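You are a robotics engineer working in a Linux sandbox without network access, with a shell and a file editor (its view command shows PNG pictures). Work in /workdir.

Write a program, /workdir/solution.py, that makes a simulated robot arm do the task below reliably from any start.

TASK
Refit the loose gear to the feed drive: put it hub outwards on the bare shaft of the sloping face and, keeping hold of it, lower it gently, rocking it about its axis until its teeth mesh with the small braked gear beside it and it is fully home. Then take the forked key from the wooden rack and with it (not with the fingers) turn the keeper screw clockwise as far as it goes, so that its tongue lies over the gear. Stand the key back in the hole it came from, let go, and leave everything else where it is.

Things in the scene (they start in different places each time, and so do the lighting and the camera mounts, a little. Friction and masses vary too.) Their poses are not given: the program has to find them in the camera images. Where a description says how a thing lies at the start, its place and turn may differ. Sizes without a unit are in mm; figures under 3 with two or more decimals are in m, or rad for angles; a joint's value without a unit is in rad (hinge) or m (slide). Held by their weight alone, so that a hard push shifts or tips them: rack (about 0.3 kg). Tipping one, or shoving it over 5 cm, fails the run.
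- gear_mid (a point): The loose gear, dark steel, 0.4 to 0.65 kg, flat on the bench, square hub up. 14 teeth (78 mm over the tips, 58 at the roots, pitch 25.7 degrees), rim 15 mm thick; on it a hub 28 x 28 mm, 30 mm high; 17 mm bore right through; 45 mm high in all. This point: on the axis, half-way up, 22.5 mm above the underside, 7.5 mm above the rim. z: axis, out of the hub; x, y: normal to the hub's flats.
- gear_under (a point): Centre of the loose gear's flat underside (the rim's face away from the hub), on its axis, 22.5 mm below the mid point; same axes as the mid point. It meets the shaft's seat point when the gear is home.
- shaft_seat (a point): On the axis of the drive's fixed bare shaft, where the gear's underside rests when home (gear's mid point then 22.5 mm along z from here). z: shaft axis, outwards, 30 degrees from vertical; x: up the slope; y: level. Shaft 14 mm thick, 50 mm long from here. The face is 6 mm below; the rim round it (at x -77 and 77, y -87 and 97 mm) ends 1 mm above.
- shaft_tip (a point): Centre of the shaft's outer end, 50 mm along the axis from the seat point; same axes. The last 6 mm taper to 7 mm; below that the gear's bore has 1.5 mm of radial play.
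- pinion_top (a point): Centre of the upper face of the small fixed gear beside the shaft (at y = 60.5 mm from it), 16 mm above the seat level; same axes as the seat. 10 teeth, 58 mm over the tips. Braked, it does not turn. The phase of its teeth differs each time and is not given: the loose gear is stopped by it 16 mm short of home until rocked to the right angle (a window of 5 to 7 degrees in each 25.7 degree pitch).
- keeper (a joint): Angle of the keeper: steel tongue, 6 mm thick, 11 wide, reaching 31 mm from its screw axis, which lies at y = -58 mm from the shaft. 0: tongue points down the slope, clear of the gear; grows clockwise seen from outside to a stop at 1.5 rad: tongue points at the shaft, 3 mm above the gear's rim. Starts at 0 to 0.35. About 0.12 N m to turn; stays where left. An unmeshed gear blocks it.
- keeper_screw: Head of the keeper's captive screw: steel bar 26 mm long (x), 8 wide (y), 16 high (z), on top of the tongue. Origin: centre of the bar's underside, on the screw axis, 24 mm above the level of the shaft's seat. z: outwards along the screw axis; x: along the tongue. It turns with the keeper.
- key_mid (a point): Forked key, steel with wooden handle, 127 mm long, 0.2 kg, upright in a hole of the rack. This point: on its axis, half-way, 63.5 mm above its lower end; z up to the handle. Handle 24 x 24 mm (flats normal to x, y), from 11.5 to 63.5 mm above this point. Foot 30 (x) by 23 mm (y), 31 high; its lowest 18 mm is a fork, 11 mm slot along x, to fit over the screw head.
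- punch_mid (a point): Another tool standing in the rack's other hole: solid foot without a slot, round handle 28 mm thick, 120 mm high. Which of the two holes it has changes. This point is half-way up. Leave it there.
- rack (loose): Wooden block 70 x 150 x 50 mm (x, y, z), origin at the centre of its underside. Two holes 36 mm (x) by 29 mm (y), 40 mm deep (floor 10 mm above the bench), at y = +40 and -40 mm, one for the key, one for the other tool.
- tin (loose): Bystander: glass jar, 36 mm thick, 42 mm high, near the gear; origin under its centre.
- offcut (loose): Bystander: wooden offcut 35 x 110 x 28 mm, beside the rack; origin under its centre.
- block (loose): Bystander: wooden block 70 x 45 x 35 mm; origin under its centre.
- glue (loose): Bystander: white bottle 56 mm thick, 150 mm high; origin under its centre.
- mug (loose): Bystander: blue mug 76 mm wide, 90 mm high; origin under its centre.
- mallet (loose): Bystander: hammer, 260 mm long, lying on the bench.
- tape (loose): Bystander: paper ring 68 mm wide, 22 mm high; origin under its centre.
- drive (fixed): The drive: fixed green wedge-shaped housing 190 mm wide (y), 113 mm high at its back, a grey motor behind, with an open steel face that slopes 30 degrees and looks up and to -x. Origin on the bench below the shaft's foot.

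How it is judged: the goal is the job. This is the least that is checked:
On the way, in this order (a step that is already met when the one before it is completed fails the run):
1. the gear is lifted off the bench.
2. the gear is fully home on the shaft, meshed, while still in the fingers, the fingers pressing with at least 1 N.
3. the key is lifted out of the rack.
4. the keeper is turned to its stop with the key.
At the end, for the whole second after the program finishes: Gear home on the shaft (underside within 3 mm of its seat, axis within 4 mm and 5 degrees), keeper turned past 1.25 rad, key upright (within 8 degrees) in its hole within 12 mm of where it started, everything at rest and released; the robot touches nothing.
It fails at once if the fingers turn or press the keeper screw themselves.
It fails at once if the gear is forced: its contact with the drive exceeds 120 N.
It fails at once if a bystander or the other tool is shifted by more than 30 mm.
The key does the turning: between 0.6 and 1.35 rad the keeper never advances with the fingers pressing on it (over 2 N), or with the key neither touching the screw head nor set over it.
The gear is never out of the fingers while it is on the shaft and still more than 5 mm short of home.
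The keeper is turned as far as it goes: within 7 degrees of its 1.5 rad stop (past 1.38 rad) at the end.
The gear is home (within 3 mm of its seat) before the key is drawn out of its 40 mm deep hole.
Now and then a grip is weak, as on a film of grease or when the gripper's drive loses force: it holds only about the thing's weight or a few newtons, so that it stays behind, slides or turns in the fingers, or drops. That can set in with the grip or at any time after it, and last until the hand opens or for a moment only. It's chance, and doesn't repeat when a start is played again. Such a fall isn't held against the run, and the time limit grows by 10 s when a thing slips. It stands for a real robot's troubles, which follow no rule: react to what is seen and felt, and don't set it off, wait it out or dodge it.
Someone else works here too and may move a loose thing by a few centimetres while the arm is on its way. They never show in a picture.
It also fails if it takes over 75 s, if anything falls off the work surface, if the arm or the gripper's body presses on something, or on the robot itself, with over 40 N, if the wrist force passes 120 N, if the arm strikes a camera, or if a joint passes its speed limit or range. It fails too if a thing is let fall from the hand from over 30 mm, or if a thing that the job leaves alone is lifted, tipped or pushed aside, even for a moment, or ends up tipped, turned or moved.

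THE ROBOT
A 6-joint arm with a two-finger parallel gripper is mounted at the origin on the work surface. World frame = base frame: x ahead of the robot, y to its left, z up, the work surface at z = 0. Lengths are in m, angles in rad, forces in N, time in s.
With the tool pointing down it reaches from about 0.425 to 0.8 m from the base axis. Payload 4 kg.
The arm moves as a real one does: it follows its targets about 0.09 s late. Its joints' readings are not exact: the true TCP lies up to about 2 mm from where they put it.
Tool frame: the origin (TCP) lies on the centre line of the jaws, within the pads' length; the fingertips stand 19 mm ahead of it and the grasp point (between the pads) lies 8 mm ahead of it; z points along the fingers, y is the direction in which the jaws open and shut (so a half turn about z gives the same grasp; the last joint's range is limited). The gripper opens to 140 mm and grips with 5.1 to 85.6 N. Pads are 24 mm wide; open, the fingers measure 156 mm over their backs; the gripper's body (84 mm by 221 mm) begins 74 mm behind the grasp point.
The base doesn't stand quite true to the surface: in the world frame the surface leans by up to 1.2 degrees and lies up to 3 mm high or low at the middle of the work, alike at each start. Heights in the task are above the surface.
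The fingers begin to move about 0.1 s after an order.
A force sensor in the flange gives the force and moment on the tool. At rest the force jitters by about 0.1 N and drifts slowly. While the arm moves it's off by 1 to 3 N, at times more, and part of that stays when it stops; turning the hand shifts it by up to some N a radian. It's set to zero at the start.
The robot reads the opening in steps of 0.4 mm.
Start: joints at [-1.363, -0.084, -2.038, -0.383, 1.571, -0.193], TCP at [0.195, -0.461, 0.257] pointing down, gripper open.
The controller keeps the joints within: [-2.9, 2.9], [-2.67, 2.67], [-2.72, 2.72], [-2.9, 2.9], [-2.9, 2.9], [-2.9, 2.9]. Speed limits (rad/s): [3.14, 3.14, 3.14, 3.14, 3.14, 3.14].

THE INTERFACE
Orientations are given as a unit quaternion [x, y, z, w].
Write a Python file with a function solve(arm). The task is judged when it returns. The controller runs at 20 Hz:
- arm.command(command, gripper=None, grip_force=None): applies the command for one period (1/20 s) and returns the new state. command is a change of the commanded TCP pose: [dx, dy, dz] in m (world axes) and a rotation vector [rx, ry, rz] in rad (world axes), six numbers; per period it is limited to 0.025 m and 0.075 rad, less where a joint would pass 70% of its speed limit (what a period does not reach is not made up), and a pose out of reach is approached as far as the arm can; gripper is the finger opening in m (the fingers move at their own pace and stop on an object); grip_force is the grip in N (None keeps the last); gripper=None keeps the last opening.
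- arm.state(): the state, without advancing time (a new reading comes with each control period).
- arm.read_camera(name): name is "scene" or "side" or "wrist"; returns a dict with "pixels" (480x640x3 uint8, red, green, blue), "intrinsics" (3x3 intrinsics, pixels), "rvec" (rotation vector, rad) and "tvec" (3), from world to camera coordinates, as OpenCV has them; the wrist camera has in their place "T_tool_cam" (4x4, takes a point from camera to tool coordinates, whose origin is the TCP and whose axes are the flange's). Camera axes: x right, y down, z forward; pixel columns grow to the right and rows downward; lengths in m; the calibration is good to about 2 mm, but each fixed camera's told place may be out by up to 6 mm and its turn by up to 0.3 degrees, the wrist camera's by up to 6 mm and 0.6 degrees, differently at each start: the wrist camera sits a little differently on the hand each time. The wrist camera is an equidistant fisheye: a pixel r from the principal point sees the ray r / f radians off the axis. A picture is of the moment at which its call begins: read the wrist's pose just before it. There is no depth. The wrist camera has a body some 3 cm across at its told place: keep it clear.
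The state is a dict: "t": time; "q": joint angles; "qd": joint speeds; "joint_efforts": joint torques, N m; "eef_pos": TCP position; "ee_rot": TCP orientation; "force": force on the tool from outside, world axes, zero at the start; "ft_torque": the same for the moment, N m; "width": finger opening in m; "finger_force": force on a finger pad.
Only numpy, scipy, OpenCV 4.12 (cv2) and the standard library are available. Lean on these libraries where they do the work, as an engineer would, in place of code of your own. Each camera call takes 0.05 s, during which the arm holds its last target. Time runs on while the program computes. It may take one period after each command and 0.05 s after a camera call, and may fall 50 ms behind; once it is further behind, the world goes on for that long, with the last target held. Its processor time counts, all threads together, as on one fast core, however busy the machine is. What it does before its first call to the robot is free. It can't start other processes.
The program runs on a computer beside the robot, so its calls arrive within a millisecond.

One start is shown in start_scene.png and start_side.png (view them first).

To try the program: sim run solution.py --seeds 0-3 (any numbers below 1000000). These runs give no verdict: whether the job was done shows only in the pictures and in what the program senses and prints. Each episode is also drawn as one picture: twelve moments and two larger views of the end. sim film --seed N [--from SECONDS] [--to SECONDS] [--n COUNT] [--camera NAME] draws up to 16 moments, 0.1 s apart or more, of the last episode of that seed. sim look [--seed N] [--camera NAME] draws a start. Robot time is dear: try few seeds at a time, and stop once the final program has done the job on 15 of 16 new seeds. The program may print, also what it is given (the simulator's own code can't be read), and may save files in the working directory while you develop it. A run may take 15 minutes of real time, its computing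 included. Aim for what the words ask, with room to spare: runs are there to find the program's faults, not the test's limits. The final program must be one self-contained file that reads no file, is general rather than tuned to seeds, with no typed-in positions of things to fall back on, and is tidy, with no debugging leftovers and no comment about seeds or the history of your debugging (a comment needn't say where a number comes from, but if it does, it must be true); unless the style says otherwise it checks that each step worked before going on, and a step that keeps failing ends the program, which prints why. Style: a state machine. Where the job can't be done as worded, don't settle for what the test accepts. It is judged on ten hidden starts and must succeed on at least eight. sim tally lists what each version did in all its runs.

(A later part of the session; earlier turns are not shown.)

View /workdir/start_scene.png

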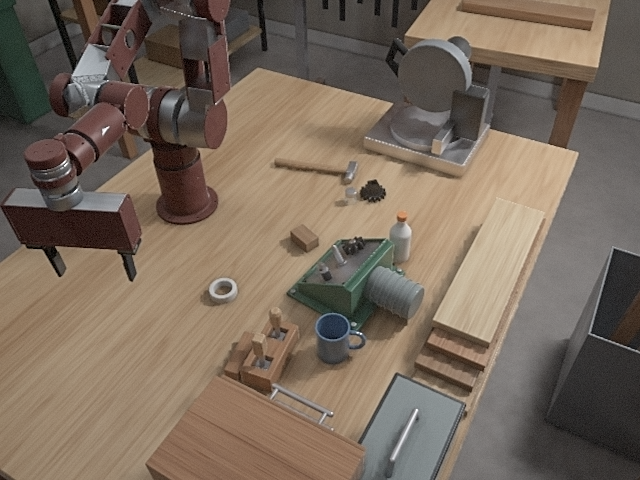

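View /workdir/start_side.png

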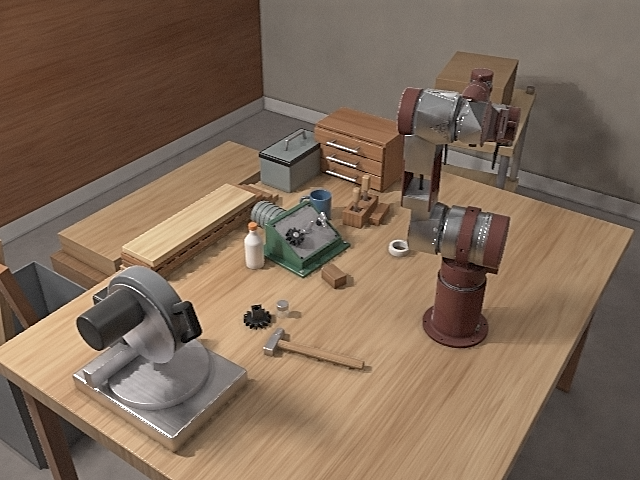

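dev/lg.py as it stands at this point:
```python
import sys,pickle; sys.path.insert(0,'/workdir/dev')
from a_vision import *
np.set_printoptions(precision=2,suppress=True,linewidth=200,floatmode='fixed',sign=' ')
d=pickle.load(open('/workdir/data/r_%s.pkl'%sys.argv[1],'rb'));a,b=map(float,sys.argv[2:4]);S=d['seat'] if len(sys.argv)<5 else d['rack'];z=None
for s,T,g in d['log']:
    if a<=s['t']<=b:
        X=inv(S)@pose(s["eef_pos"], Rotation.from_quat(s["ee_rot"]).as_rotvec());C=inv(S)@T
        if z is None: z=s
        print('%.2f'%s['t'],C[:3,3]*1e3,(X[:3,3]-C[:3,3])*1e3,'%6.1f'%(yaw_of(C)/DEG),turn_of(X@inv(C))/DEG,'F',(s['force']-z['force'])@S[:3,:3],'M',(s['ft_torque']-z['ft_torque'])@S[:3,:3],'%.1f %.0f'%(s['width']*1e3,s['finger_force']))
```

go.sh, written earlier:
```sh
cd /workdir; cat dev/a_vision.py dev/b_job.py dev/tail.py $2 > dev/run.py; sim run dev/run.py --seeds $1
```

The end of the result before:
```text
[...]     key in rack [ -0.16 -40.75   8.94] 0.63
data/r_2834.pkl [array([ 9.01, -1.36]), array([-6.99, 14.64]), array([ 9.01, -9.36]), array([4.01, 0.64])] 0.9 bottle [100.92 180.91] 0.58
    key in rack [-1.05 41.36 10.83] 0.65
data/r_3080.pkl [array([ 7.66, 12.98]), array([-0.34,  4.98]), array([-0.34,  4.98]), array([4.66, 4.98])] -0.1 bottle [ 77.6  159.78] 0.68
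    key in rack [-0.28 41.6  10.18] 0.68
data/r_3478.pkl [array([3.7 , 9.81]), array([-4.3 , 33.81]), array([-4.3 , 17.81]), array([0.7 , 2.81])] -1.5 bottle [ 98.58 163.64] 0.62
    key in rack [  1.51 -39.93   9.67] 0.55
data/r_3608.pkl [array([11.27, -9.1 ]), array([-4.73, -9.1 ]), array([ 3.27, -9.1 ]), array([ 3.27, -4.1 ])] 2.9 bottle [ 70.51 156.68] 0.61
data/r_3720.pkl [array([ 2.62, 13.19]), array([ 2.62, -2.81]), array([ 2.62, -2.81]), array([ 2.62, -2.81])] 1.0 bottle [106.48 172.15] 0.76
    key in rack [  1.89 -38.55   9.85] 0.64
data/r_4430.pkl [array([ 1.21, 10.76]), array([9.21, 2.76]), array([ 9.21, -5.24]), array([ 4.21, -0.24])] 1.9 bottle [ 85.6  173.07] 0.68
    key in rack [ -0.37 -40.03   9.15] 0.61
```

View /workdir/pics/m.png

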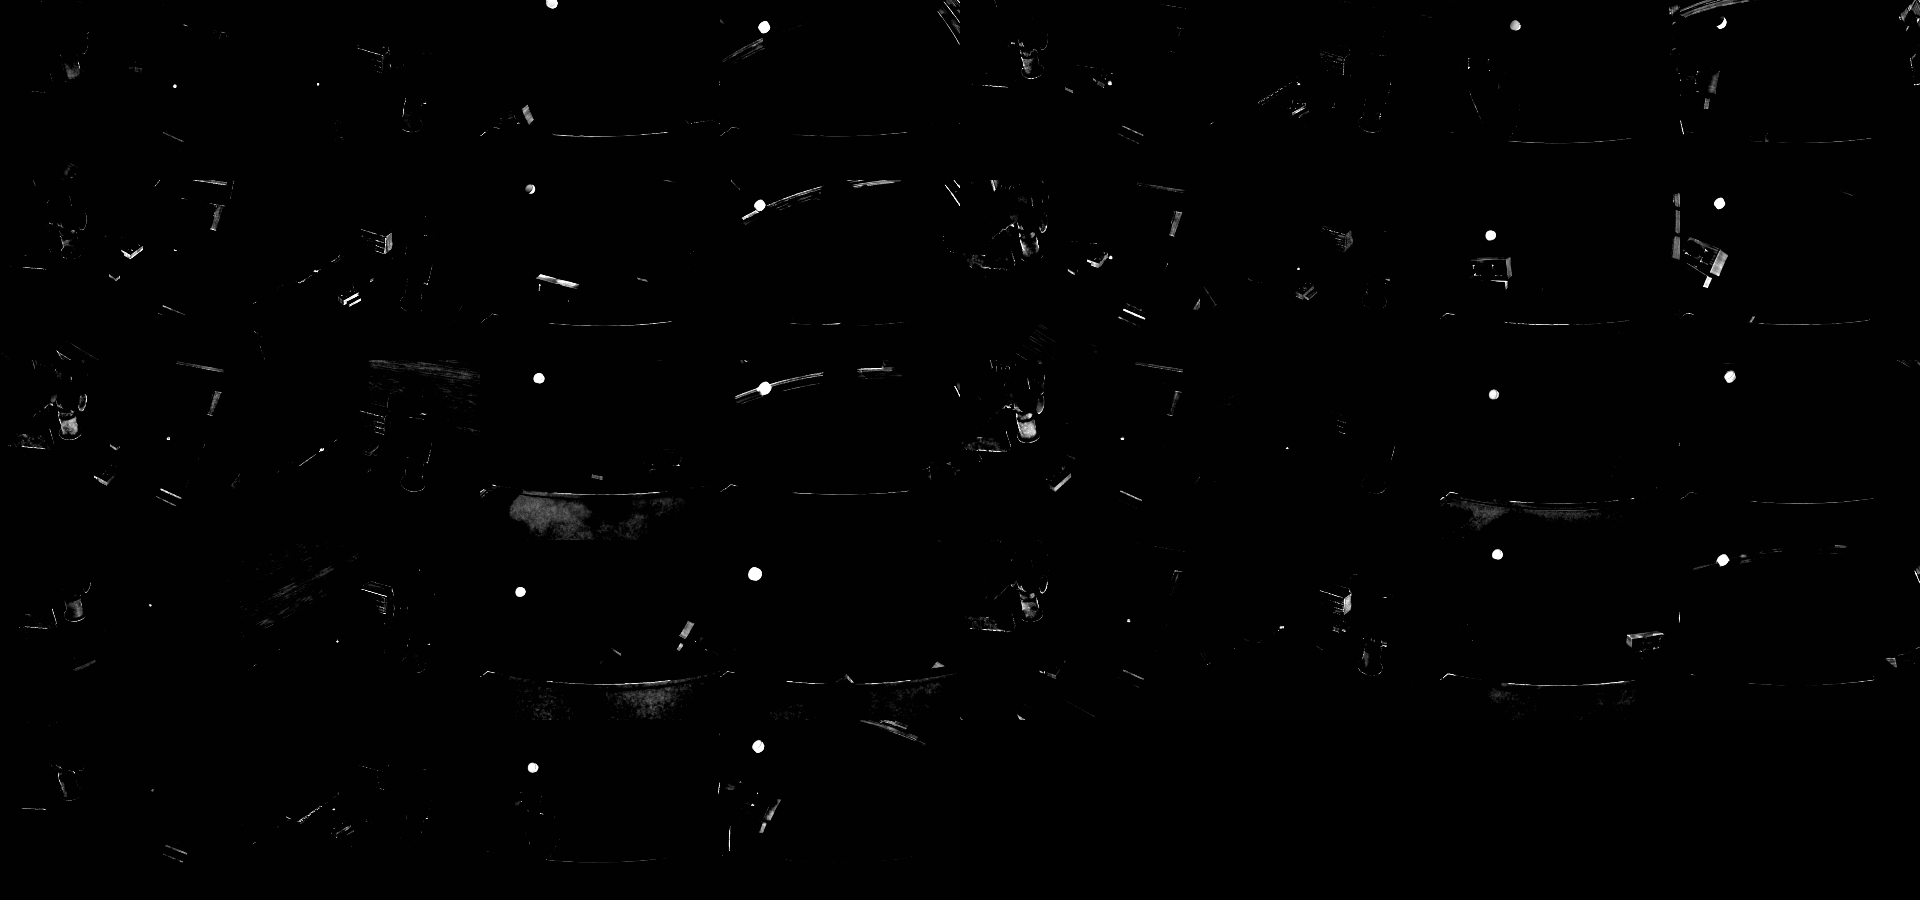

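```bash
cd /workdir; time bash dev/go.sh 8,103,112,118 > /tmp/o.txt; grep -v -E "# (seat|closed)" /tmp/o.txt
```

```text
seed 8: stopped at 75.00 s: out of time (75.0 s, 0.5 s of it while the program computed)
  peaks (forces smoothed over 0.04 s; joint_speed as a share of its limit): {'wrist_N': 17.42, 'joint_speed': 0.45}
  printed:
      0.0 s  SURVEY
      2.7 s  STUDY_DRIVE
            # keeper 0.2 0.391
            # drive 0.616 [480.87  57.51  78.02] [2.16 5.6 ] 12.287 10.0 0.387
      3.7 s  FIND_GEAR
            # gear 0.465 [429.88 297.59  -1.59] [4.88 2.59]
      5.3 s  PICK_GEAR
            # plan (0, 0.2792526803190927) 1.096 [0.0, 11.74, 0.0, 11.74]
            # gear 0.554 [429.04 298.42  -2.87]
            # gear 0.566 [429.12 298.36  -2.99]
            # held 0.527 [ 0.54 -0.16  0.33] [ 0.01 -0.57 -0.02] 59.987 27.588
     10.1 s  CARRY_GEAR
            # held 0.51 [ 0.54 -0.09 -0.62] [-0.   -0.27  0.01] 59.987 27.588
     13.7 s  START_GEAR
     15.4 s  MESH_GEAR
seed 103: ran (51.94 s, 1.49 s of it while the program computed)
  peaks (forces smoothed over 0.04 s; joint_speed as a share of its limit): {'wrist_N': 18.64, 'joint_speed': 0.47}
  printed:
      0.0 s  SURVEY
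      3.0 s  STUDY_DRIVE
            # keeper 0.1 0.388
            # drive 0.504 [497.    30.98  78.1 ] [0.97 0.08] 15.171 5.0 0.399
      4.4 s  FIND_GEAR
            # gear 0.397 [447.03 370.73  -1.2 ] [ 12.03 -14.27]
      6.3 s  PICK_GEAR
            # plan (3, 0.2792526803190927) 0.841 [0.0, 0.02, 0.0, 0.02]
            # gear 0.568 [446.61 370.59  -2.71]
            # gear 0.591 [446.11 371.09  -3.28]
            # held 0.526 [-0.59  0.03  0.72] [-0.04 -0.08  0.03] 59.999 27.588
     10.7 s  CARRY_GEAR
            # held 0.437 [-0.74 -0.01  0.74] [0.01 0.37 0.03] 59.999 27.588
     13.2 s  START_GEAR
     14.8 s  MESH_GEAR
            # home [-0.12 -0.12 -1.53] [ 0.03  0.25 -1.59] [ 0.11 -0.53  3.39] -1.171 2.0
            # held 0.321 [-1.05 -0.    1.53] [-0.01  0.28  0.02] 60.0 27.588
     19.1 s  RELEASE_GEAR
            # gearhome 0.372 [-2.32 -0.01 -1.64]
     20.2 s  FIND_KEY
            # rack 0.718 [ 441.34 -295.82   -2.31] -176.344 0.066
            # rack 0.684 [ 441.98 -296.08   -2.33] -176.444 0.001
            # evidence -0.314
     22.9 s  PICK_KEY
            # plan (2, 0.3839724354387525, 3.141592653589793) 1.233 [0.08, 0.08, 0.09, 0.03]
            # key 0.594 [ 0.33 -0.4  -0.87] [0.25 0.   0.28]
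            # key 0.641 [ 0.69 -0.79 -1.57] [0.08 0.16 0.81]
            # held 0.615 [-1.18 -0.09  0.53] [ 0.02  1.27 -0.02] 59.99 23.595
     26.3 s  CARRY_KEY
            # held 0.463 [ 0.53 -0.15  1.  ] [ 0.07 -0.27  0.07] 59.99 23.595
     28.4 s  ENGAGE_KEY
            # engaged [-1.61  1.34 -1.8 ] [ 0.    0.   -2.42] [ 1.43 -2.13 15.96] 0.0
            # held 0.501 [-0.67 -0.1   1.1 ] [ 0.09  0.28 -0.04] 60.003 23.595
     30.8 s  TURN_KEEPER
            # turned 0.293 0.231 0.27 -0.076 [-0.35  0.94  0.73] [0.  0.  0.2]
     32.4 s  CHECK_KEEPER
            # held 0.462 [ 0.5  -0.17  0.98] [ 0.07 -0.21  0.07] 59.991 23.595
            # held 0.512 [ 0.14 -0.12  0.29] [ 0.12  0.19 -0.01] 59.991 23.595
            # keeper 0.15 0.41
             the keeper stands at 0.15 rad
     33.4 s  CARRY_KEY
            # held 0.468 [-0.39 -0.13  1.19] [0.09 0.07 0.07] 59.991 23.595
     34.1 s  ENGAGE_KEY
            # engaged [-1.27  0.88 -1.66] [ 0.    0.   -1.97] [ 1.1  -1.45 11.7 ] 0.0
            # held 0.44 [-0.72 -0.11  1.19] [ 0.08  0.33 -0.03] 59.995 23.595
     36.5 s  TURN_KEEPER
            # turned 0.343 0.282 0.283 -0.054 [ 0.41  2.32 -0.23] [0.   0.   0.34]
     38.1 s  CHECK_KEEPER
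            # held 0.467 [ 0.1  -0.18  0.78] [0.11 0.02 0.05] 59.99 23.595
            # held 0.517 [ 0.2  -0.12  0.19] [ 0.12  0.14 -0.01] 59.99 23.595
            # keeper 0.225 0.383
             the keeper stands at 0.23 rad
     39.0 s  CARRY_KEY
            # held 0.446 [ 0.02 -0.18  0.7 ] [0.12 0.05 0.05] 59.99 23.595
     39.8 s  ENGAGE_KEY
            # engaged [-1.26  0.71 -1.73] [ 0.   0.  -2.2] [ 1.43 -1.28 11.63] 0.0
            # held 0.418 [-0.55 -0.1   0.96] [ 0.08  0.22 -0.01] 59.995 23.595
     42.2 s  TURN_KEEPER
            # turned 0.418 0.356 0.287 -0.038 [-0.6   0.98 -0.59] [0.   0.   0.27]
     43.8 s  CHECK_KEEPER
            # held 0.44 [ 0.13 -0.19  0.62] [0.13 0.03 0.03] 59.991 23.595
            # held 0.519 [ 0.14 -0.13  0.24] [ 0.13  0.18 -0.  ] 59.99 23.595
            # keeper 0.3 0.426
             the keeper stands at 0.30 rad
     44.7 s  CARRY_KEY
            # held 0.422 [-0.22 -0.14  0.89] [0.09 0.01 0.07] 59.991 23.595
     45.6 s  ENGAGE_KEY
            # engaged [-1.41  0.67 -1.55] [ 0.    0.   -1.94] [ 0.52 -1.53 12.39] 0.0
            # held 0.44 [-0.64 -0.02  1.  ] [-0.01  0.3  -0.01] 59.995 23.595
     47.9 s  TURN_KEEPER
            # turned 0.493 0.431 0.286 -0.018 [-1.36  1.32 -0.17] [0.   0.   0.45]
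     49.5 s  CHECK_KEEPER
            # held 0.421 [-0.11 -0.17  0.83] [0.12 0.04 0.04] 59.991 23.595
            # held 0.516 [ 0.17 -0.12  0.21] [ 0.12  0.18 -0.  ] 59.99 23.595
            # keeper 0.35 0.427
             the keeper stands at 0.35 rad
    Giving up: CHECK_KEEPER keeps failing: the keeper stands at 0.35 rad
    rec 7954
seed 112: ran (42.42 s, 1.17 s of it while the program computed)
  peaks (forces smoothed over 0.04 s; joint_speed as a share of its limit): {'wrist_N': 9.21, 'joint_speed': 0.55}
  printed:
      0.0 s  SURVEY
      3.3 s  STUDY_DRIVE
            # keeper 0.25 0.321
            # drive 0.682 [523.14 102.29  78.34] [-18.35   0.09] -21.895 13.0 0.263
      5.0 s  FIND_GEAR
            # gear 0.477 [410.57 274.48   0.72] [0.57 4.48]
      7.0 s  PICK_GEAR
            # plan (3, 0.0) 0.102 [0.0, 0.02, 0.02, 0.02]
            # gear 0.558 [409.99 275.02  -2.41]
            # gear 0.603 [409.6  275.06  -2.91]
            # held 0.599 [-1.01 -0.03  1.06] [-0.06 -0.19  0.04] 59.937 27.588
     10.3 s  CARRY_GEAR
            # held 0.492 [-0.66 -0.21 -0.14] [0.04 0.07 0.11] 59.937 27.588
     12.9 s  START_GEAR
     14.6 s  MESH_GEAR
            # home [ 0.95 -0.73 -0.75] [ 0.    0.   -0.96] [-0.45  0.5   7.56] 0.552 2.0
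            # held 0.393 [-0.94 -0.11  0.56] [-0.02  0.02  0.11] 59.941 27.588
     17.3 s  RELEASE_GEAR
            # gearhome 0.384 [-1.16  0.22 -0.2 ]
     18.4 s  FIND_KEY
            # rack 0.602 [ 395.31 -209.98   -1.91] 16.04 0.007
            # evidence -0.468
     20.5 s  PICK_KEY
            # plan (3, 0.2792526803190927, 3.141592653589793) 2.025 [0.42, 0.09, 0.42, 0.1]
            # key 0.641 [ 0.02 -0.47 -0.16] [ 0.34  0.06 -1.22]
            # key 0.614 [ 0.44 -0.25 -0.29] [ 0.37 -0.02 -1.45]
            # held 0.595 [-0.49 -0.52 -0.38] [0.02 0.32 0.04] 59.997 23.595
     23.9 s  CARRY_KEY
            # held 0.536 [-0.9  -0.1   0.23] [ 0.11  0.34 -0.  ] 59.996 23.595
     27.6 s  ENGAGE_KEY
            # engaged [-1.05 -0.95  1.5 ] [0.   0.   1.06] [ 1.49  0.96 11.35] 0.0
            # held 0.398 [-1.46 -0.11  0.55] [ 0.04  0.91 -0.01] 60.001 23.595
     29.6 s  TURN_KEEPER
            # turned 1.748 1.723 0.723 0.289 [-1.17 -2.59 -1.97] [0.  0.  3.5]
     33.1 s  CHECK_KEEPER
            # held 0.59 [-0.2  -0.49 -1.63] [0.02 0.04 0.02] 59.996 23.595
            # held 0.621 [-0.21 -0.54 -1.49] [0.07 0.1  0.01] 59.997 23.595
            # keeper 1.575 0.501
     34.0 s  RETURN_KEY
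            # held 0.538 [-0.7  -0.57 -0.81] [0.05 0.25 0.  ] 59.997 23.595
            # rack 0.629 [-0.65 -0.08 -0.1 ] -0.3
            # held 0.567 [-0.84 -0.54 -0.05] [-0.01  0.31  0.02] 59.997 23.595
     37.5 s  STAND_KEY
            # stood [ 0.84 -0.93 -0.16] [-0.03  0.    0.41] [-0.72 -0.15  5.89]
            # held 0.611 [-1.54 -0.1   1.25] [-0.02  0.56 -0.01] 59.998 23.595
            # key 0.624 [ 0.23 -0.23  0.22] [ 0.19 -0.04 -0.58]
     41.1 s  done
    rec 9585
seed 118: ran (43.28 s, 0.88 s of it while the program computed)
  peaks (forces smoothed over 0.04 s; joint_speed as a share of its limit): {'wrist_N': 10.08, 'joint_speed': 0.56}
  printed:
      0.0 s  SURVEY
      3.1 s  STUDY_DRIVE
            # keeper 0.125 0.37
            # drive 0.659 [620.91  28.68  78.96] [-6.2  -0.24] -12.977 11.0 0.442
      5.2 s  FIND_GEAR
            # gear 0.468 [ 547.61 -340.14    0.84] [ 2.61 -0.14]
      7.6 s  PICK_GEAR
            # plan (2, 0.0) 0.036 [0.0, 0.0, 0.0, 0.0]
            # gear 0.442 [ 548.38 -339.47   -0.85]
            # gear 0.465 [ 548.36 -339.15   -1.41]
            # held 0.432 [-1.25 -0.02  1.99] [ 0.01  0.75 -0.01] 59.964 27.588
     10.9 s  CARRY_GEAR
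            # held 0.442 [-0.41 -0.03  1.53] [-0.03 -0.3  -0.01] 59.963 27.588
     13.8 s  START_GEAR
     15.3 s  MESH_GEAR
            # home [-0.51 -0.23  0.42] [0.   0.   0.18] [2.23 0.14 9.69] 0.313 2.0
            # held 0.324 [-0.48 -0.01  1.12] [-0.03  0.4   0.08] 59.958 27.588
     17.9 s  RELEASE_GEAR
            # gearhome 0.339 [-1.25 -0.28 -0.45]
     18.9 s  FIND_KEY
            # rack 0.704 [455.57 258.62  -0.57] 10.446 0.013
            # evidence -0.363
     20.8 s  PICK_KEY
            # plan (0, 0.0, 0) 0.676 [0.38, 0.14, 0.2, 0.12]
            # key 0.595 [ 0.04  0.48 -0.43] [-0.41  0.19  0.17]
            # key 0.697 [-0.19  0.68 -0.86] [-0.47 -0.03 -0.25]
            # held 0.637 [-0.66 -0.11 -0.79] [0.11 0.7  0.03] 59.999 23.595
     23.8 s  CARRY_KEY
            # held 0.454 [-0.99  0.01  0.06] [0.03 0.69 0.  ] 60.0 23.595
     26.6 s  ENGAGE_KEY
            # engaged [0.69 0.15 0.31] [ 0.    0.   -0.02] [-2.51 -0.87 11.83] 0.0
            # held 0.416 [-1.07 -0.02 -0.08] [0.04 0.6  0.  ] 60.001 23.595
     28.7 s  TURN_KEEPER
            # turned 1.753 1.727 0.6 0.226 [ 1.03 -0.48 -1.08] [0.   0.   2.31]
     32.3 s  CHECK_KEEPER
            # held 0.682 [-1.61 -0.    1.9 ] [-0.04  0.62  0.01] 60.001 23.595
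            # held 0.565 [-0.62  0.    1.36] [0.05 0.26 0.02] 60.0 23.595
            # keeper 1.575 0.512
     34.6 s  RETURN_KEY
            # held 0.561 [-1.81 -0.06  1.11] [0.07 1.08 0.03] 60.0 23.595
            # rack 0.678 [-1.05 -0.04  0.11] -0.54
            # held 0.591 [-1.63 -0.09  1.08] [0.08 0.95 0.01] 60.0 23.595
     38.2 s  STAND_KEY
            # stood [ 1.11  0.22 -2.75] [-0.11  0.   -2.15] [-1.6   0.35  6.77]
            # held 0.628 [-1.87 -0.06  1.75] [0.11 0.68 0.01] 60.0 23.595
            # key 0.621 [ 0.45  0.04 -0.43] [-0.4   0.16  0.46]
     41.9 s  done
    rec 4189
seed 8 drawn, picture: /workdir/pics/film_24_8.png
seed 103 drawn, picture: /workdir/pics/film_24_103.png
seed 112 drawn, picture: /workdir/pics/film_24_112.png
seed 118 drawn, picture: /workdir/pics/film_24_118.png
4 run

real	1m53.066s
user	0m0.042s
sys	0m0.019s
```

```bash
cd /workdir; sim film --seed 8 --from 14 --to 22 --n 8 --camera side; python3 dev/lg.py 7954 14.8 19.2 | awk 'NR%2==0'; echo;  python3 dev/lg.py 7954 30.0 31.6
```

View /workdir/pics/film_24_8.png

```text
picture: /workdir/pics/part_0_8.png
14.85 [ 3.38 -0.21 77.10] [ 0.33 -0.08  0.49]   -3.6 [-0.01 -0.02  0.01] F [-0.11 -0.21  0.64] M [-0.02  0.04  0.01] 27.6 60
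14.95 [ 3.38 -0.21 74.14] [ 0.56 -0.11  0.87]   -3.6 [-0.02 -0.05  0.02] F [ 0.56 -0.98  0.27] M [-0.04  0.00 -0.01] 27.6 60
15.05 [ 3.38 -0.21 71.14] [ 0.29 -0.07  0.70]   -3.6 [-0.01 -0.01  0.01] F [ 0.22 -0.58 -0.02] M [-0.02  0.02 -0.01] 27.6 60
15.15 [ 3.38 -0.20 68.14] [ 0.26 -0.06  0.66]   -3.6 [-0.00 -0.01  0.01] F [ 0.12 -0.33  0.87] M [-0.02  0.01 -0.00] 27.6 60
15.25 [ 3.38 -0.20 65.22] [ 0.29 -0.07  0.63]   -3.6 [-0.00 -0.01  0.01] F [-0.34 -0.01  1.12] M [-0.02  0.02 -0.01] 27.6 60
15.35 [ 3.38 -0.20 62.41] [ 0.30 -0.07  0.62]   -3.6 [-0.00 -0.01  0.01] F [-0.15 -0.32  0.12] M [-0.01  0.01 -0.00] 27.6 60
15.45 [ 3.39 -0.20 59.44] [ 0.38 -0.10  0.76]   -3.6 [-0.01 -0.03  0.05] F [ 0.05 -0.08  0.86] M [-0.01 -0.03 -0.02] 27.6 60
15.55 [ 3.39 -0.11 58.29] [ 0.09 -0.16  0.13]   -2.0 [-0.01  0.02 -0.37] F [-0.33  0.65  0.91] M [-0.01  0.03  0.00] 27.6 60
15.65 [ 3.39 -0.08 57.19] [ 0.29  0.16  0.22]   -1.6 [ 0.01 -0.02 -0.10] F [ 0.28 -0.00  0.91] M [ 0.01 -0.02  0.00] 27.6 60
15.75 [ 3.39 -0.14 56.07] [ 0.29  0.22  0.30]   -2.7 [-0.03 -0.01  0.34] F [ 0.03 -0.72  0.23] M [-0.01  0.03  0.00] 27.6 60
15.85 [ 3.38 -0.24 54.89] [ 0.68  0.22  0.53]   -4.5 [-0.04 -0.07  0.52] F [ 0.16 -0.03  1.03] M [-0.02  0.04 -0.00] 27.6 60
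15.95 [ 3.38 -0.30 53.75] [ 0.66 -0.02  0.53]   -5.5 [-0.04 -0.06  0.34] F [ 0.10 -0.42  0.74] M [-0.04  0.03  0.00] 27.6 60
16.05 [ 3.38 -0.27 52.57] [ 0.21 -0.06  0.30]   -5.1 [ 0.01 -0.00 -0.16] F [-0.14 -0.44  0.44] M [ 0.01  0.02 -0.01] 27.6 60
16.15 [ 3.39 -0.19 51.38] [ 0.27 -0.50  0.39]   -3.5 [-0.02 -0.02 -0.44] F [-0.02 -0.23  1.03] M [-0.03  0.00  0.01] 27.6 60
16.25 [ 3.39 -0.21 49.86] [ 0.11  0.18  0.30]   -4.0 [ 0.02 -0.01  0.41] F [ 0.34  0.75  0.63] M [ 0.10 -0.03 -0.03] 27.6 60
16.35 [ 3.39 -0.21 47.97] [ 0.18 -0.15  0.48]   -4.0 [-0.02  0.00  0.07] F [ 0.32 -0.37  0.69] M [ 0.01  0.01 -0.01] 27.6 60
16.45 [ 3.39 -0.20 46.01] [ 0.33 -0.33  0.53]   -3.9 [-0.03 -0.02  0.01] F [ 0.00 -0.57  0.89] M [-0.04 -0.01  0.00] 27.6 60
16.55 [ 3.39 -0.20 44.16] [ 0.17 -0.14  0.42]   -3.9 [ 0.00 -0.01 -0.01] F [ 0.15 -0.32  0.71] M [-0.03 -0.01  0.00] 27.6 60
16.65 [ 3.39 -0.20 43.39] [ 0.06 -0.03  0.04]   -3.9 [ 0.02  0.01 -0.01] F [-0.13 -0.41  0.49] M [-0.03  0.00 -0.00] 27.6 60
16.75 [ 3.39 -0.20 42.60] [ 0.38 -0.02  0.24]   -3.9 [ 0.01 -0.04  0.00] F [ 0.44 -0.31  0.74] M [-0.04 -0.01  0.00] 27.6 60
16.85 [ 3.39 -0.20 41.83] [ 0.40 -0.01  0.27]   -3.9 [ 0.00 -0.04  0.01] F [-0.29 -0.30  1.36] M [-0.03  0.01 -0.01] 27.6 60
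16.95 [ 3.39 -0.20 41.09] [ 0.34 -0.01  0.24]   -3.9 [ 0.00 -0.03  0.01] F [-0.28 -0.14  0.68] M [-0.03  0.00 -0.00] 27.6 60
17.05 [ 3.39 -0.20 40.32] [ 0.34 -0.02  0.25]   -3.9 [-0.00 -0.03  0.01] F [-0.39 -0.36  0.63] M [-0.04  0.01 -0.01] 27.6 60
17.15 [ 3.39 -0.20 39.55] [ 0.32 -0.03  0.24]   -3.9 [-0.00 -0.02  0.01] F [-0.23 -0.25  0.64] M [-0.02  0.01  0.01] 27.6 60
17.25 [ 3.39 -0.19 38.76] [ 0.50 -0.20  0.50]   -3.9 [-0.05 -0.06  0.03] F [-1.82  0.60  8.79] M [ 0.27  0.89 -0.06] 27.6 60
17.35 [ 3.39 -0.20 38.39] [ 0.69 -0.33  0.81]   -3.9 [-0.13 -0.12  0.09] F [-5.47  3.50 23.29] M [ 0.98  2.59 -0.19] 27.6 60
17.45 [ 3.24 -0.17 39.19] [ 0.84 -0.33  0.07]   -4.1 [-0.13 -0.09  0.16] F [-2.18  0.85  8.04] M [ 0.23  0.91 -0.04] 27.6 60
17.55 [ 3.14 -0.16 39.56] [ 0.91  0.10 -0.17]   -4.2 [-0.03 -0.07  0.12] F [ 0.05  0.29  0.71] M [ 0.01  0.03 -0.01] 27.6 60
17.65 [ 3.14 -0.16 38.78] [ 0.88  0.06  0.49]   -4.2 [-0.04 -0.08  0.08] F [-0.90  0.87  7.88] M [ 0.22  0.62 -0.05] 27.6 60
17.75 [ 3.14 -0.16 38.39] [ 1.03 -0.11  0.82]   -4.3 [-0.10 -0.14  0.11] F [-2.31  2.20 17.56] M [ 0.61  1.53 -0.10] 27.6 60
17.85 [ 3.14 -0.17 39.12] [ 1.03 -0.12  0.14]   -4.4 [-0.07 -0.13  0.12] F [-0.65  0.83  7.31] M [ 0.22  0.53 -0.03] 27.6 60
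17.95 [ 3.14 -0.17 39.42] [ 0.58 -0.05 -0.11]   -4.4 [-0.03 -0.04  0.07] F [ 0.38  0.36  1.85] M [-0.01  0.08  0.01] 27.6 60
18.05 [ 3.14 -0.17 38.72] [ 0.57 -0.05  0.53]   -4.4 [-0.04 -0.06  0.05] F [-1.11  1.45 10.62] M [ 0.39  0.95 -0.07] 27.6 60
18.15 [ 3.14 -0.17 38.58] [ 0.78 -0.26  0.65]   -4.5 [-0.09 -0.11  0.07] F [-1.45  1.58 13.56] M [ 0.42  1.14 -0.06] 27.6 60
18.25 [ 3.14 -0.18 39.15] [ 0.80 -0.26  0.12]   -4.5 [-0.07 -0.10  0.07] F [-0.10  0.50  5.74] M [ 0.09  0.33 -0.00] 27.6 60
18.35 [ 3.14 -0.18 39.17] [ 0.66 -0.22  0.11]   -4.6 [-0.04 -0.07  0.04] F [ 0.63 -0.44  3.80] M [-0.04  0.10  0.02] 27.6 60
18.45 [ 3.14 -0.18 38.64] [ 0.66 -0.23  0.60]   -4.5 [-0.05 -0.08  0.02] F [-0.77  0.90 11.58] M [ 0.32  0.87 -0.05] 27.6 60
18.55 [ 3.14 -0.18 38.62] [ 0.67 -0.25  0.60]   -4.6 [-0.07 -0.10  0.04] F [-1.66  1.76 16.35] M [ 0.56  1.43 -0.10] 27.6 60
18.65 [ 3.14 -0.19 39.41] [ 0.68 -0.26 -0.12]   -4.7 [-0.04 -0.08  0.06] F [ 1.27 -0.53  3.10] M [-0.09 -0.04  0.02] 27.6 60
18.75 [ 3.14 -0.19 39.28] [ 0.21 -0.06  0.01]   -4.7 [-0.01 -0.00  0.01] F [ 0.27  0.24  4.80] M [ 0.06  0.32  0.00] 27.6 60
18.85 [ 3.14 -0.19 38.82] [ 0.19 -0.06  0.43]   -4.7 [-0.02 -0.02  0.00] F [-1.69  1.43 12.47] M [ 0.42  1.08 -0.08] 27.6 60
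18.95 [ 3.14 -0.19 38.95] [ 0.32 -0.16  0.29]   -4.7 [-0.05 -0.05  0.04] F [-1.23  1.02 11.60] M [ 0.30  0.92 -0.06] 27.6 60
19.05 [ 3.14 -0.19 39.33] [ 0.33 -0.16 -0.05]   -4.8 [-0.04 -0.04  0.04] F [-0.11 -0.19  5.71] M [ 0.02  0.33  0.00] 27.6 60
19.20 [ 3.14 -0.19 39.23] [ 0.32 -0.15  0.05]   -4.8 [-0.03 -0.03  0.02] F [ 0.82 -0.39  4.22] M [-0.11  0.09  0.04] 27.6 60

30.01 [  3.80 -58.42 136.36] [ 0.40 -0.10  0.65]   -5.7 [-0.02 -0.03  0.02] F [ 0.00  0.00  0.00] M [ 0.00  0.00  0.00] 23.6 60
30.06 [  3.80 -58.41 135.24] [ 0.25 -0.04  0.54]   -5.7 [-0.00 -0.01  0.01] F [-0.04 -0.25 -0.03] M [-0.00  0.01  0.01] 23.6 60
30.11 [  3.80 -58.41 134.02] [ 0.23 -0.03  0.57]   -5.7 [-0.00 -0.01  0.01] F [ 0.05  0.39 -0.06] M [ 0.02 -0.00 -0.01] 23.6 60
30.16 [  3.80 -58.41 132.79] [ 0.27 -0.05  0.59]   -5.7 [-0.00 -0.02  0.01] F [-0.13 -0.22 -0.02] M [-0.02 -0.01  0.01] 23.6 60
30.21 [  3.80 -58.41 131.55] [ 0.26 -0.05  0.61]   -5.7 [ 0.00 -0.01  0.01] F [-0.07  0.32 -0.50] M [ 0.01 -0.03  0.00] 23.6 60
30.26 [  3.80 -58.41 131.06] [-0.02  0.01  0.09]   -5.7 [ 0.02  0.02 -0.01] F [ 0.12 -0.31 -0.95] M [ 0.00 -0.00  0.01] 23.6 60
30.31 [  3.80 -58.41 130.56] [-0.07  0.06  0.01]   -5.7 [ 0.02  0.03 -0.00] F [ 0.05  0.14  0.03] M [ 0.01  0.01 -0.00] 23.6 60
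30.36 [  3.80 -58.41 130.06] [ 0.16  0.01  0.16]   -5.7 [ 0.01 -0.00  0.01] F [ 0.38  0.10  0.32] M [-0.00  0.00 -0.01] 23.6 60
30.41 [  3.80 -58.41 129.58] [ 0.36 -0.07  0.30]   -5.7 [-0.01 -0.03  0.02] F [-0.05  0.04 -0.04] M [-0.00 -0.01 -0.00] 23.6 60
30.46 [  3.80 -58.41 129.11] [ 0.39 -0.05  0.32]   -5.7 [-0.01 -0.03  0.02] F [ 0.09  0.37 -0.15] M [ 0.02 -0.00  0.00] 23.6 60
30.51 [  3.80 -58.41 128.62] [ 0.39 -0.08  0.36]   -5.7 [-0.02 -0.03  0.02] F [ 0.34 -0.20  0.34] M [-0.02 -0.01  0.01] 23.6 60
30.56 [  3.81 -58.41 128.12] [ 0.39 -0.09  0.37]   -5.7 [-0.02 -0.03  0.02] F [ 0.55 -0.31  0.05] M [-0.01 -0.01  0.01] 23.6 60
30.61 [  3.81 -58.41 127.66] [ 0.35 -0.07  0.33]   -5.7 [-0.01 -0.03  0.02] F [ 0.26  0.25 -0.35] M [-0.00 -0.01  0.01] 23.6 60
30.66 [  3.81 -58.41 127.18] [ 0.32 -0.06  0.31]   -5.7 [-0.01 -0.02  0.01] F [ 0.64  0.23  0.04] M [-0.00 -0.02  0.02] 23.6 60
30.71 [  3.81 -58.41 126.68] [ 0.64 -0.44  0.69]   -5.7 [-0.09 -0.05  0.06] F [-0.20  0.60  4.94] M [ 0.20  0.62 -0.03] 23.6 60
30.76 [  3.81 -58.41 126.19] [ 1.04 -0.88  1.08]   -5.7 [-0.17 -0.10  0.09] F [-0.72  1.90 13.22] M [ 0.71  1.52 -0.14] 23.6 60
30.81 [  3.81 -58.41 126.12] [ 1.25 -1.10  1.13]   -5.7 [-0.21 -0.12  0.12] F [-1.06  2.42 15.82] M [ 0.84  1.86 -0.17] 23.6 60
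30.91 [  3.81 -58.41 126.62] [ 1.11 -1.02  0.69]   -5.7 [-0.20 -0.10  0.09] F [ 0.47  0.54  9.99] M [ 0.31  1.01 -0.03] 23.6 60
30.96 [  3.80 -58.44 129.24] [-0.05  0.01 -1.71]   -6.1 [-0.02  0.03  0.16] F [ 0.35 -0.56 -0.21] M [-0.01 -0.02  0.00] 23.6 60
31.01 [  3.79 -58.50 129.24] [-1.10  0.99 -1.27]   -7.0 [ 0.05  0.17  0.37] F [-0.64 -0.49 -0.39] M [-0.28  0.13  0.11] 23.6 60
31.06 [  3.78 -58.59 129.24] [-0.59  0.69 -0.67]   -8.3 [ 0.02  0.09  0.56] F [ 0.76 -0.47  0.44] M [-0.14  0.00  0.07] 23.6 60
31.11 [  3.76 -58.70 129.24] [-0.17  0.47 -0.38]  -10.0 [-0.03  0.05  0.81] F [ 0.72 -0.20  0.49] M [-0.29  0.02  0.11] 23.6 60
31.16 [  3.74 -58.85 129.24] [-0.21  0.19 -0.32]  -12.1 [-0.06  0.06  1.04] F [ 0.40 -1.04  0.41] M [-0.46 -0.03  0.17] 23.6 60
31.21 [  3.70 -59.00 129.24] [-0.23  0.14 -0.33]  -14.4 [-0.05  0.07  1.22] F [ 0.41 -0.80  0.59] M [-0.40  0.00  0.28] 23.6 60
31.26 [  3.66 -59.16 129.24] [-0.25  0.05 -0.33]  -16.7 [-0.04  0.07  1.38] F [ 1.06 -0.21 -0.22] M [-0.17  0.01  0.20] 23.6 60
31.31 [  3.66 -59.16 129.24] [-0.31 -0.14 -0.33]  -16.7 [ 0.02  0.06  0.56] F [ 0.85 -0.40 -0.93] M [-0.02 -0.07  0.14] 23.6 60
31.36 [  3.70 -59.02 129.24] [-0.27 -0.32 -0.22]  -14.6 [ 0.04  0.05 -0.67] F [ 0.83  0.64 -0.95] M [ 0.02 -0.01  0.04] 23.6 60
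31.41 [  3.73 -58.88 129.24] [ 0.36 -0.70  0.32]  -12.6 [-0.04 -0.03 -0.97] F [ 0.82  0.91  0.02] M [-0.11  0.03  0.04] 23.6 60
31.46 [  3.76 -58.74 129.24] [ 0.98 -0.75  0.65]  -10.5 [-0.08 -0.12 -1.05] F [ 1.47  0.25  0.33] M [-0.07 -0.05  0.04] 23.6 60
31.51 [  3.78 -58.60 129.24] [ 0.95 -0.56  0.60]   -8.4 [-0.06 -0.12 -1.08] F [ 0.74  0.55  0.13] M [-0.04 -0.01  0.02] 23.6 60
31.56 [  3.80 -58.45 129.24] [ 0.74 -0.21  0.47]   -6.3 [-0.02 -0.09 -1.23] F [ 0.25  0.53 -1.10] M [-0.04 -0.05  0.03] 23.6 60
```

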